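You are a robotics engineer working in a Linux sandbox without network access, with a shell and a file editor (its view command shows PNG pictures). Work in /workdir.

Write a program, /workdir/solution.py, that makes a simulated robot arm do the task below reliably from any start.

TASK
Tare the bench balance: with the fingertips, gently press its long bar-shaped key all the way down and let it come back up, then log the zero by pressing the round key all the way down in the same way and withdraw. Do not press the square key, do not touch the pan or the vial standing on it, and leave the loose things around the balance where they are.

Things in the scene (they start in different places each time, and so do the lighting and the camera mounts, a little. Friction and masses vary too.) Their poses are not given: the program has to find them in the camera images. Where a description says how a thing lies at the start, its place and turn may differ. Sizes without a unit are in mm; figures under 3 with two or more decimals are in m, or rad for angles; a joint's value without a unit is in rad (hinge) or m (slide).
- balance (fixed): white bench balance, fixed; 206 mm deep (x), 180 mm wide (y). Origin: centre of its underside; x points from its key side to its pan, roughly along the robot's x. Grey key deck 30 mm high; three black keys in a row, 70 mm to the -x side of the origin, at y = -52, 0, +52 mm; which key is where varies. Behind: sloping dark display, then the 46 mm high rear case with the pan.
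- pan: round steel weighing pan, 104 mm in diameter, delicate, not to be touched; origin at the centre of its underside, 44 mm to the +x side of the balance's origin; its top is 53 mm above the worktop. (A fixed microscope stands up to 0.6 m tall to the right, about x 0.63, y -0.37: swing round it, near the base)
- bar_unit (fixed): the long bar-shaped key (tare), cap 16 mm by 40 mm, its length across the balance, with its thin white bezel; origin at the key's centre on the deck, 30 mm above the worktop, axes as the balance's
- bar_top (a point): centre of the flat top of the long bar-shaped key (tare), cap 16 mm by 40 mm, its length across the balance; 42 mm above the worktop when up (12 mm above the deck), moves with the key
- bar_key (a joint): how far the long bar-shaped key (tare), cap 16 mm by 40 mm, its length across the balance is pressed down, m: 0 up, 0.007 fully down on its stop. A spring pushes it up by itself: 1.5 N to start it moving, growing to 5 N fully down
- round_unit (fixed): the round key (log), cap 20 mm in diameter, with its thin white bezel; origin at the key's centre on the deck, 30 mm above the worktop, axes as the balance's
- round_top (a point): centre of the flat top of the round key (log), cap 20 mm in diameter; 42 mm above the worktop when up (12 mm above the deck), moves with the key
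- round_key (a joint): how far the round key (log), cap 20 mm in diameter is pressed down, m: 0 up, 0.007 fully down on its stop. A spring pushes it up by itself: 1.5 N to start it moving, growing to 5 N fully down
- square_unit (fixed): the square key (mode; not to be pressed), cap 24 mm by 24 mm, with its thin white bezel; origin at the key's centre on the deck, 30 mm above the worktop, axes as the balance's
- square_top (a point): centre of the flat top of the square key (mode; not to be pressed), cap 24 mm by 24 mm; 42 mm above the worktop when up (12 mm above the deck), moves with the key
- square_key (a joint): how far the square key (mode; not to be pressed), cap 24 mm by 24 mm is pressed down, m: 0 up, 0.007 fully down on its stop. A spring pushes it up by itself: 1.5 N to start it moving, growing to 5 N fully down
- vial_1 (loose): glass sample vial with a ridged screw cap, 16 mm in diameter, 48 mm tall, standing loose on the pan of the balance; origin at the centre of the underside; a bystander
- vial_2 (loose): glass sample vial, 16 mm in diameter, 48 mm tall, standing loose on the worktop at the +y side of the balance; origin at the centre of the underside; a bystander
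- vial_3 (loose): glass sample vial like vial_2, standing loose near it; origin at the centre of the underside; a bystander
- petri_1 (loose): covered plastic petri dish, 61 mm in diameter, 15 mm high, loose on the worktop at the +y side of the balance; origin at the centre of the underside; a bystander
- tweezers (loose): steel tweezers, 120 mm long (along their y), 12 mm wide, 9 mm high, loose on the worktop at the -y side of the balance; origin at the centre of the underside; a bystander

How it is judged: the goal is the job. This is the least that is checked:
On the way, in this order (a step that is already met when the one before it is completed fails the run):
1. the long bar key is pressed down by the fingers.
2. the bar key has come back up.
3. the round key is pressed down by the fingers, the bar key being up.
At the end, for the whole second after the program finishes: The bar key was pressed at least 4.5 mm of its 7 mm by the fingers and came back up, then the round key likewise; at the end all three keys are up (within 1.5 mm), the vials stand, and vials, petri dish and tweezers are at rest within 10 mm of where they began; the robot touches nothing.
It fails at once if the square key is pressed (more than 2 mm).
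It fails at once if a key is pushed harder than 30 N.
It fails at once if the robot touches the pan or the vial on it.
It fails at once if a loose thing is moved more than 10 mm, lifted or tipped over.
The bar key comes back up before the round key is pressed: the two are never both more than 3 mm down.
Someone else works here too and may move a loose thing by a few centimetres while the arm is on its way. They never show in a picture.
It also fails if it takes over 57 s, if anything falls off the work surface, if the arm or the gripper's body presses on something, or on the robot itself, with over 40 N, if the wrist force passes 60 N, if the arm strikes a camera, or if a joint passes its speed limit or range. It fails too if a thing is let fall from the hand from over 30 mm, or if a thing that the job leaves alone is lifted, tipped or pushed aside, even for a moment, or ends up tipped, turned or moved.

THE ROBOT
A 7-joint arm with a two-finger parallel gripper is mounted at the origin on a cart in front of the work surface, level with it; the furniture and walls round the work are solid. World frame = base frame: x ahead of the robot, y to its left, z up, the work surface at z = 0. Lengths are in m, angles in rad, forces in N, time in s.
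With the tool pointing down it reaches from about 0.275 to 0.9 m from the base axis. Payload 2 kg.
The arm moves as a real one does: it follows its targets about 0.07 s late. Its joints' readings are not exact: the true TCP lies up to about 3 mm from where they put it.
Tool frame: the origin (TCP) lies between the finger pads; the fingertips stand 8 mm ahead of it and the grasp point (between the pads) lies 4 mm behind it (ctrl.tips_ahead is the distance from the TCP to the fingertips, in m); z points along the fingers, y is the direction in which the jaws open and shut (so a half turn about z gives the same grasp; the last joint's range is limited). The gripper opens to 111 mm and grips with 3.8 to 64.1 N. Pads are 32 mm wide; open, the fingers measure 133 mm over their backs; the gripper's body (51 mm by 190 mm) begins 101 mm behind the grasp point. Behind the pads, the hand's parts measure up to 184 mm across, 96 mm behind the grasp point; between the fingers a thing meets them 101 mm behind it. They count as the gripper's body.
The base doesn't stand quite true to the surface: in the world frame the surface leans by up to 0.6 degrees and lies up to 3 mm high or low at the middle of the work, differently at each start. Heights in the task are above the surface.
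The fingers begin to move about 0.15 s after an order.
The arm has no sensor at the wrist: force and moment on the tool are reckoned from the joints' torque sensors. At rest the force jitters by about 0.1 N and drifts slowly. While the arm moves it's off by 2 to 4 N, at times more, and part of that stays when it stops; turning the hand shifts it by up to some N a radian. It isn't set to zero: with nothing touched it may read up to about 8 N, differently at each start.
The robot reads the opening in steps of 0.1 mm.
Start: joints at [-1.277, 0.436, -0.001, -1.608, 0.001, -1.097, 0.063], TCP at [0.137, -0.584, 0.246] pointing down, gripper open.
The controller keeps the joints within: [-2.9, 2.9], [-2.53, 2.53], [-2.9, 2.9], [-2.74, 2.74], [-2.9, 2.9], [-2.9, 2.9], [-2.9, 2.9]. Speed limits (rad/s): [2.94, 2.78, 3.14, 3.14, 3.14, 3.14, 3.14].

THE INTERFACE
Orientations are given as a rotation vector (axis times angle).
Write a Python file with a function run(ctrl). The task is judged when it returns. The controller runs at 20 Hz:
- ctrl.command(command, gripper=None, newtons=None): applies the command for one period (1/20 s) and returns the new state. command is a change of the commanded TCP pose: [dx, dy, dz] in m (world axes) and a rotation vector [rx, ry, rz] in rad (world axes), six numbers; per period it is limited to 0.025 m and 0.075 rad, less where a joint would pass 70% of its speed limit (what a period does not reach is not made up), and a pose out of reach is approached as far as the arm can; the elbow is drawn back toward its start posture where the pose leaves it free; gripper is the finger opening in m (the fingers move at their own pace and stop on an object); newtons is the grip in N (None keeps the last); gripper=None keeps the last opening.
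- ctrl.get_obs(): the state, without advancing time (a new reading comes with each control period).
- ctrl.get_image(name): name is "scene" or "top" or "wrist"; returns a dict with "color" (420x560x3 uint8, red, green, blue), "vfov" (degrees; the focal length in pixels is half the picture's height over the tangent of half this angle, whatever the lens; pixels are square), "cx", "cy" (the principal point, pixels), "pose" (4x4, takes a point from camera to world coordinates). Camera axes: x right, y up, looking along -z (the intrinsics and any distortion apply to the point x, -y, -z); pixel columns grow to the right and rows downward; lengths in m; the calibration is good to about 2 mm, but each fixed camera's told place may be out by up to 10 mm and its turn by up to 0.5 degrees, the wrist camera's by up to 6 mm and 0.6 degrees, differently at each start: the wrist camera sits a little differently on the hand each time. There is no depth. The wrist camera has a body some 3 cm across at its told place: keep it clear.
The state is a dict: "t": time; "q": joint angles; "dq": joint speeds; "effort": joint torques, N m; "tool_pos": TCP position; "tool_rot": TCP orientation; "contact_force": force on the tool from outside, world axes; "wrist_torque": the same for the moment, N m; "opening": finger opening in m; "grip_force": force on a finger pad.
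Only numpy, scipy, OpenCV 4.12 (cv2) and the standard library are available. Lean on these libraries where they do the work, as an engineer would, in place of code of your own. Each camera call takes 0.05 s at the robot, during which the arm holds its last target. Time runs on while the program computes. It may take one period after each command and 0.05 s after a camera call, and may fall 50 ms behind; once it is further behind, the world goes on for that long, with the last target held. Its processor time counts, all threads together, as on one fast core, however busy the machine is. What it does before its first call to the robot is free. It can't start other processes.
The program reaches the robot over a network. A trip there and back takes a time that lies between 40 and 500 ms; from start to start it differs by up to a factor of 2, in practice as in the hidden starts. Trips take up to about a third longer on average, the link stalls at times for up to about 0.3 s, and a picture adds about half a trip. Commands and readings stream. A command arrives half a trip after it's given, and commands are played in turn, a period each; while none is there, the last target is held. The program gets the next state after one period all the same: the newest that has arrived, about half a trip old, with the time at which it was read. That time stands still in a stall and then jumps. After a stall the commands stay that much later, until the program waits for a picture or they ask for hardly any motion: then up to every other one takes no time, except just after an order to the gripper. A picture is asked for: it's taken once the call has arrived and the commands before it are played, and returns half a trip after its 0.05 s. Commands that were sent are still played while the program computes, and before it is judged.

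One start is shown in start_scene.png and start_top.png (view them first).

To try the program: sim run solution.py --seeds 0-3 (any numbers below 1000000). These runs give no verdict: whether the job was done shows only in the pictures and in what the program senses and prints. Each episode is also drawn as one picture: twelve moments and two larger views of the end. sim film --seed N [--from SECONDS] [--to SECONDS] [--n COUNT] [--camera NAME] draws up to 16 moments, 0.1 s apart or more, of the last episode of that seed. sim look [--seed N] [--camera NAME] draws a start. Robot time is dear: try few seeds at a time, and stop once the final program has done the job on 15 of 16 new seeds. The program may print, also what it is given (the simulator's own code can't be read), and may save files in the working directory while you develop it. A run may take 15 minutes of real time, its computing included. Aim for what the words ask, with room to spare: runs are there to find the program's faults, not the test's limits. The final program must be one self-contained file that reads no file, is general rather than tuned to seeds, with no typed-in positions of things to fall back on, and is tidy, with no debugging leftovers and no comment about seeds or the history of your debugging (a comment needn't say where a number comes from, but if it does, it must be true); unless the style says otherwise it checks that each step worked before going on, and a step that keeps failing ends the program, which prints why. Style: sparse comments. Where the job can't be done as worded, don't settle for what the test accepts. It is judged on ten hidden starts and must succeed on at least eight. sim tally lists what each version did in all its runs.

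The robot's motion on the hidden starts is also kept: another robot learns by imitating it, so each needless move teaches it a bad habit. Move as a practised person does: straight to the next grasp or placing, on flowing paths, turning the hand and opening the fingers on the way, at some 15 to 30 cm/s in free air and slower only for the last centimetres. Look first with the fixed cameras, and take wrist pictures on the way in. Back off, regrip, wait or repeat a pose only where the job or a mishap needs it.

View /workdir/start_scene.png

View /workdir/start_top.png

```bash
cd /workdir; ls -la; sim --help; sim run --help; sim look --help; sim film --help; python3 -V; nproc
```

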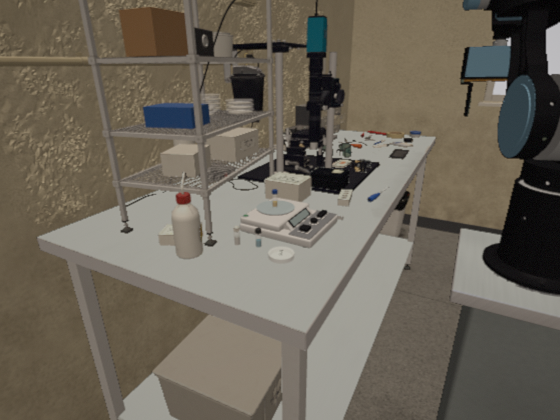

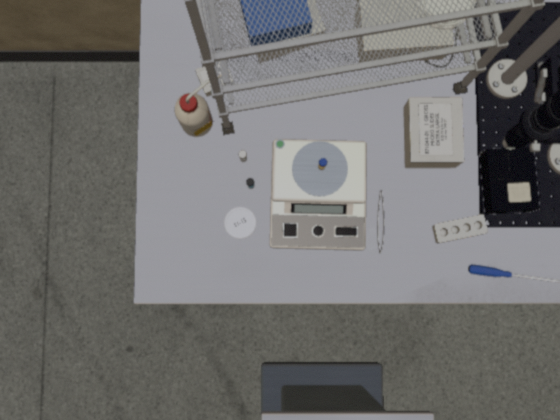

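```text
total 604
drwxr-xr-x  3 agent agent   4096 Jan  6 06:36 .
drwxr-xr-x 23 root  root    4096 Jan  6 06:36 ..
drwxr-xr-x  2 agent agent   4096 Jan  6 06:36 pics
-rw-r--r--  1 agent agent 306012 Jan  1  1970 start_scene.png
-rw-r--r--  1 agent agent 294967 Jan  1  1970 start_top.png
usage: sim [-h] {run,look,film,tally} ...

positional arguments:
  {run,look,film,tally}

options:
  -h, --help            show this help message and exit
usage: sim run [-h] [--seeds SEEDS] [--film] program

positional arguments:
  program

options:
  -h, --help     show this help message and exit
  --seeds SEEDS
  --film
usage: sim look [-h] [--seed SEED] [--camera CAMERA]

options:
  -h, --help       show this help message and exit
  --seed SEED
  --camera CAMERA
usage: sim film [-h] [--seed SEED] [--from START] [--to STOP] [--n N]
                [--camera CAMERA]

options:
  -h, --help       show this help message and exit
  --seed SEED
  --from START
  --to STOP
  --n N
  --camera CAMERA
Python 3.13.15
4
```

```bash
cd /workdir; mkdir -p dev; cat > probe.py <<'E'
import numpy as np, pickle, time
def run(ctrl):
    o=ctrl.get_obs(); print(o, ctrl.tips_ahead, [a for a in dir(ctrl) if not a.startswith('_')])
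    d={}
    for n in ('top','scene','wrist'):
        d[n]=ctrl.get_image(n); print(n,{k:v for k,v in d[n].items() if k!='color'}, ctrl.get_obs()['t'])
    d['obs']=o
    pickle.dump(d,open('dev/p_%d.pkl'%(time.time()*1000),'wb'))
E
sim run probe.py --seeds 0-1; ls dev pics; for s in 2 3 4 5; do sim look --seed $s --camera top; done
```

```text
seed 0: ran (1.93 s)
  peaks (forces smoothed over 0.04 s; joint_speed as a share of its limit): {'wrist_N': 0.02, 'joint_speed': 0.0}
  printed:
    {'t': 0.0, 'q': array([-1.27660036e+00,  4.36965704e-01, -1.12732338e-03, -1.60900477e+00,
            7.24087164e-04, -1.09713260e+00,  6.30051870e-02]), 'dq': array([-8.76512793e-04, -4.25455948e-04, -9.11162542e-04,  2.96733408e-05,
            6.30686476e-04,  1.36314781e-03,  4.42686777e-04]), 'effort': array([ -1.93067253, -41.91371956,  -3.74075885,  16.95884281,
            -1.53875015,   0.78297085,   0.15130064]), 'tool_pos': array([ 0.13664312, -0.58374644,  0.24576238]), 'tool_rot': array([-2.46073046e+00,  1.95144339e+00,  1.79759926e-03]), 'contact_force': array([ 2.18695564,  2.96394476, -4.88554604]), 'wrist_torque': array([ 0.51924284, -0.14325399,  0.14413931]), 'grip_force': 0.0, 'opening': 0.11114199999999999} 0.008 ['MotionError', 'command', 'get_image', 'get_obs', 'tips_ahead']
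    top {'vfov': 32.09065008146848, 'cx': 276.39239267869755, 'cy': 203.24860266935968, 'pose': array([[-2.15269092e-04,  9.89446993e-01, -1.44895141e-01,
             3.60794894e-01],
           [-9.99992850e-01, -7.60032467e-04, -3.70436361e-03,
             1.39697763e-01],
           [-3.77539644e-03,  1.44893308e-01,  9.89440082e-01,
             1.36781368e+00],
           [ 0.00000000e+00,  0.00000000e+00,  0.00000000e+00,
             1.00000000e+00]])} 0.15
    scene {'vfov': 61.62718104973336, 'cx': 277.91977953346736, 'cy': 210.2604183189128, 'pose': array([[-0.90933572,  0.14272411, -0.39081759,  0.18764636],
           [-0.41533256, -0.36702785,  0.83233973,  0.80932135],
           [-0.02464599,  0.91919551,  0.3930295 ,  0.39130658],
           [ 0.        ,  0.        ,  0.        ,  1.        ]])} 0.3833
    wrist {'vfov': 53.98430017826479, 'cx': 288.8971171097962, 'cy': 207.33592547727156, 'pose': array([[-9.74045558e-01,  2.20140332e-01,  5.26638920e-02,
             1.61775471e-01],
           [-2.26351049e-01, -9.46618239e-01, -2.29519307e-01,
            -6.55428756e-01],
           [-6.73855768e-04, -2.35482788e-01,  9.71878286e-01,
             4.33137148e-01],
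           [ 0.00000000e+00,  0.00000000e+00,  0.00000000e+00,
             1.00000000e+00]])} 0.575
seed 1: ran (2.17 s)
  peaks (forces smoothed over 0.04 s; joint_speed as a share of its limit): {'wrist_N': 0.03, 'joint_speed': 0.0}
  printed:
    {'t': 0.0, 'q': array([-1.27660764e+00,  4.36301011e-01, -1.13552251e-03, -1.60900581e+00,
            7.16580323e-04, -1.09711943e+00,  6.29983884e-02]), 'dq': array([-7.87510782e-04, -4.67016782e-05,  1.01523207e-03,  1.11994059e-03,
            8.25995576e-04,  8.87382195e-05,  7.32272009e-04]), 'effort': array([ 7.21349941e-01, -4.59482133e+01, -1.96307615e+00,  1.32174037e+01,
           -5.42789867e-01, -4.73020940e-01,  3.54207370e-02]), 'tool_pos': array([ 0.13664499, -0.58379175,  0.24616045]), 'tool_rot': array([-2.46103507e+00,  1.95169385e+00,  9.33321080e-04]), 'contact_force': array([ 0.09896967, -3.70927886, -1.28364625]), 'wrist_torque': array([ 0.01519062, -0.01774622,  0.03384636]), 'grip_force': 0.0, 'opening': 0.11114199999999999} 0.008 ['MotionError', 'command', 'get_image', 'get_obs', 'tips_ahead']
    top {'vfov': 32.09065008146848, 'cx': 276.39239267869755, 'cy': 203.24860266935968, 'pose': array([[-0.01901746,  0.99343311, -0.1128228 ,  0.36663117],
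           [-0.99981624, -0.01862349,  0.00454487,  0.13887364],
           [ 0.00241387,  0.1128885 ,  0.99360473,  1.35870975],
           [ 0.        ,  0.        ,  0.        ,  1.        ]])} 0.2083
    scene {'vfov': 61.62718104973336, 'cx': 277.91977953346736, 'cy': 210.2604183189128, 'pose': array([[-0.88813438,  0.18505857, -0.4206788 ,  0.20866496],
           [-0.4595791 , -0.35344793,  0.81477703,  0.8312523 ],
           [ 0.00209342,  0.91696668,  0.39895831,  0.38584844],
           [ 0.        ,  0.        ,  0.        ,  1.        ]])} 0.4833
    wrist {'vfov': 53.98430017826479, 'cx': 288.8971171097962, 'cy': 207.33592547727156, 'pose': array([[-9.74047788e-01,  2.20174421e-01,  5.24798237e-02,
             1.61750731e-01],
           [-2.26341344e-01, -9.46772710e-01, -2.28890872e-01,
            -6.55350687e-01],
           [-7.09450210e-04, -2.34829001e-01,  9.72036438e-01,
             4.33597906e-01],
           [ 0.00000000e+00,  0.00000000e+00,  0.00000000e+00,
             1.00000000e+00]])} 0.7833
2 run
dev:
p_1799217406995.pkl
p_1799217407065.pkl

pics:
picture: /workdir/pics/look_1.png
picture: /workdir/pics/look_2.png
picture: /workdir/pics/look_3.png
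picture: /workdir/pics/look_4.png
```

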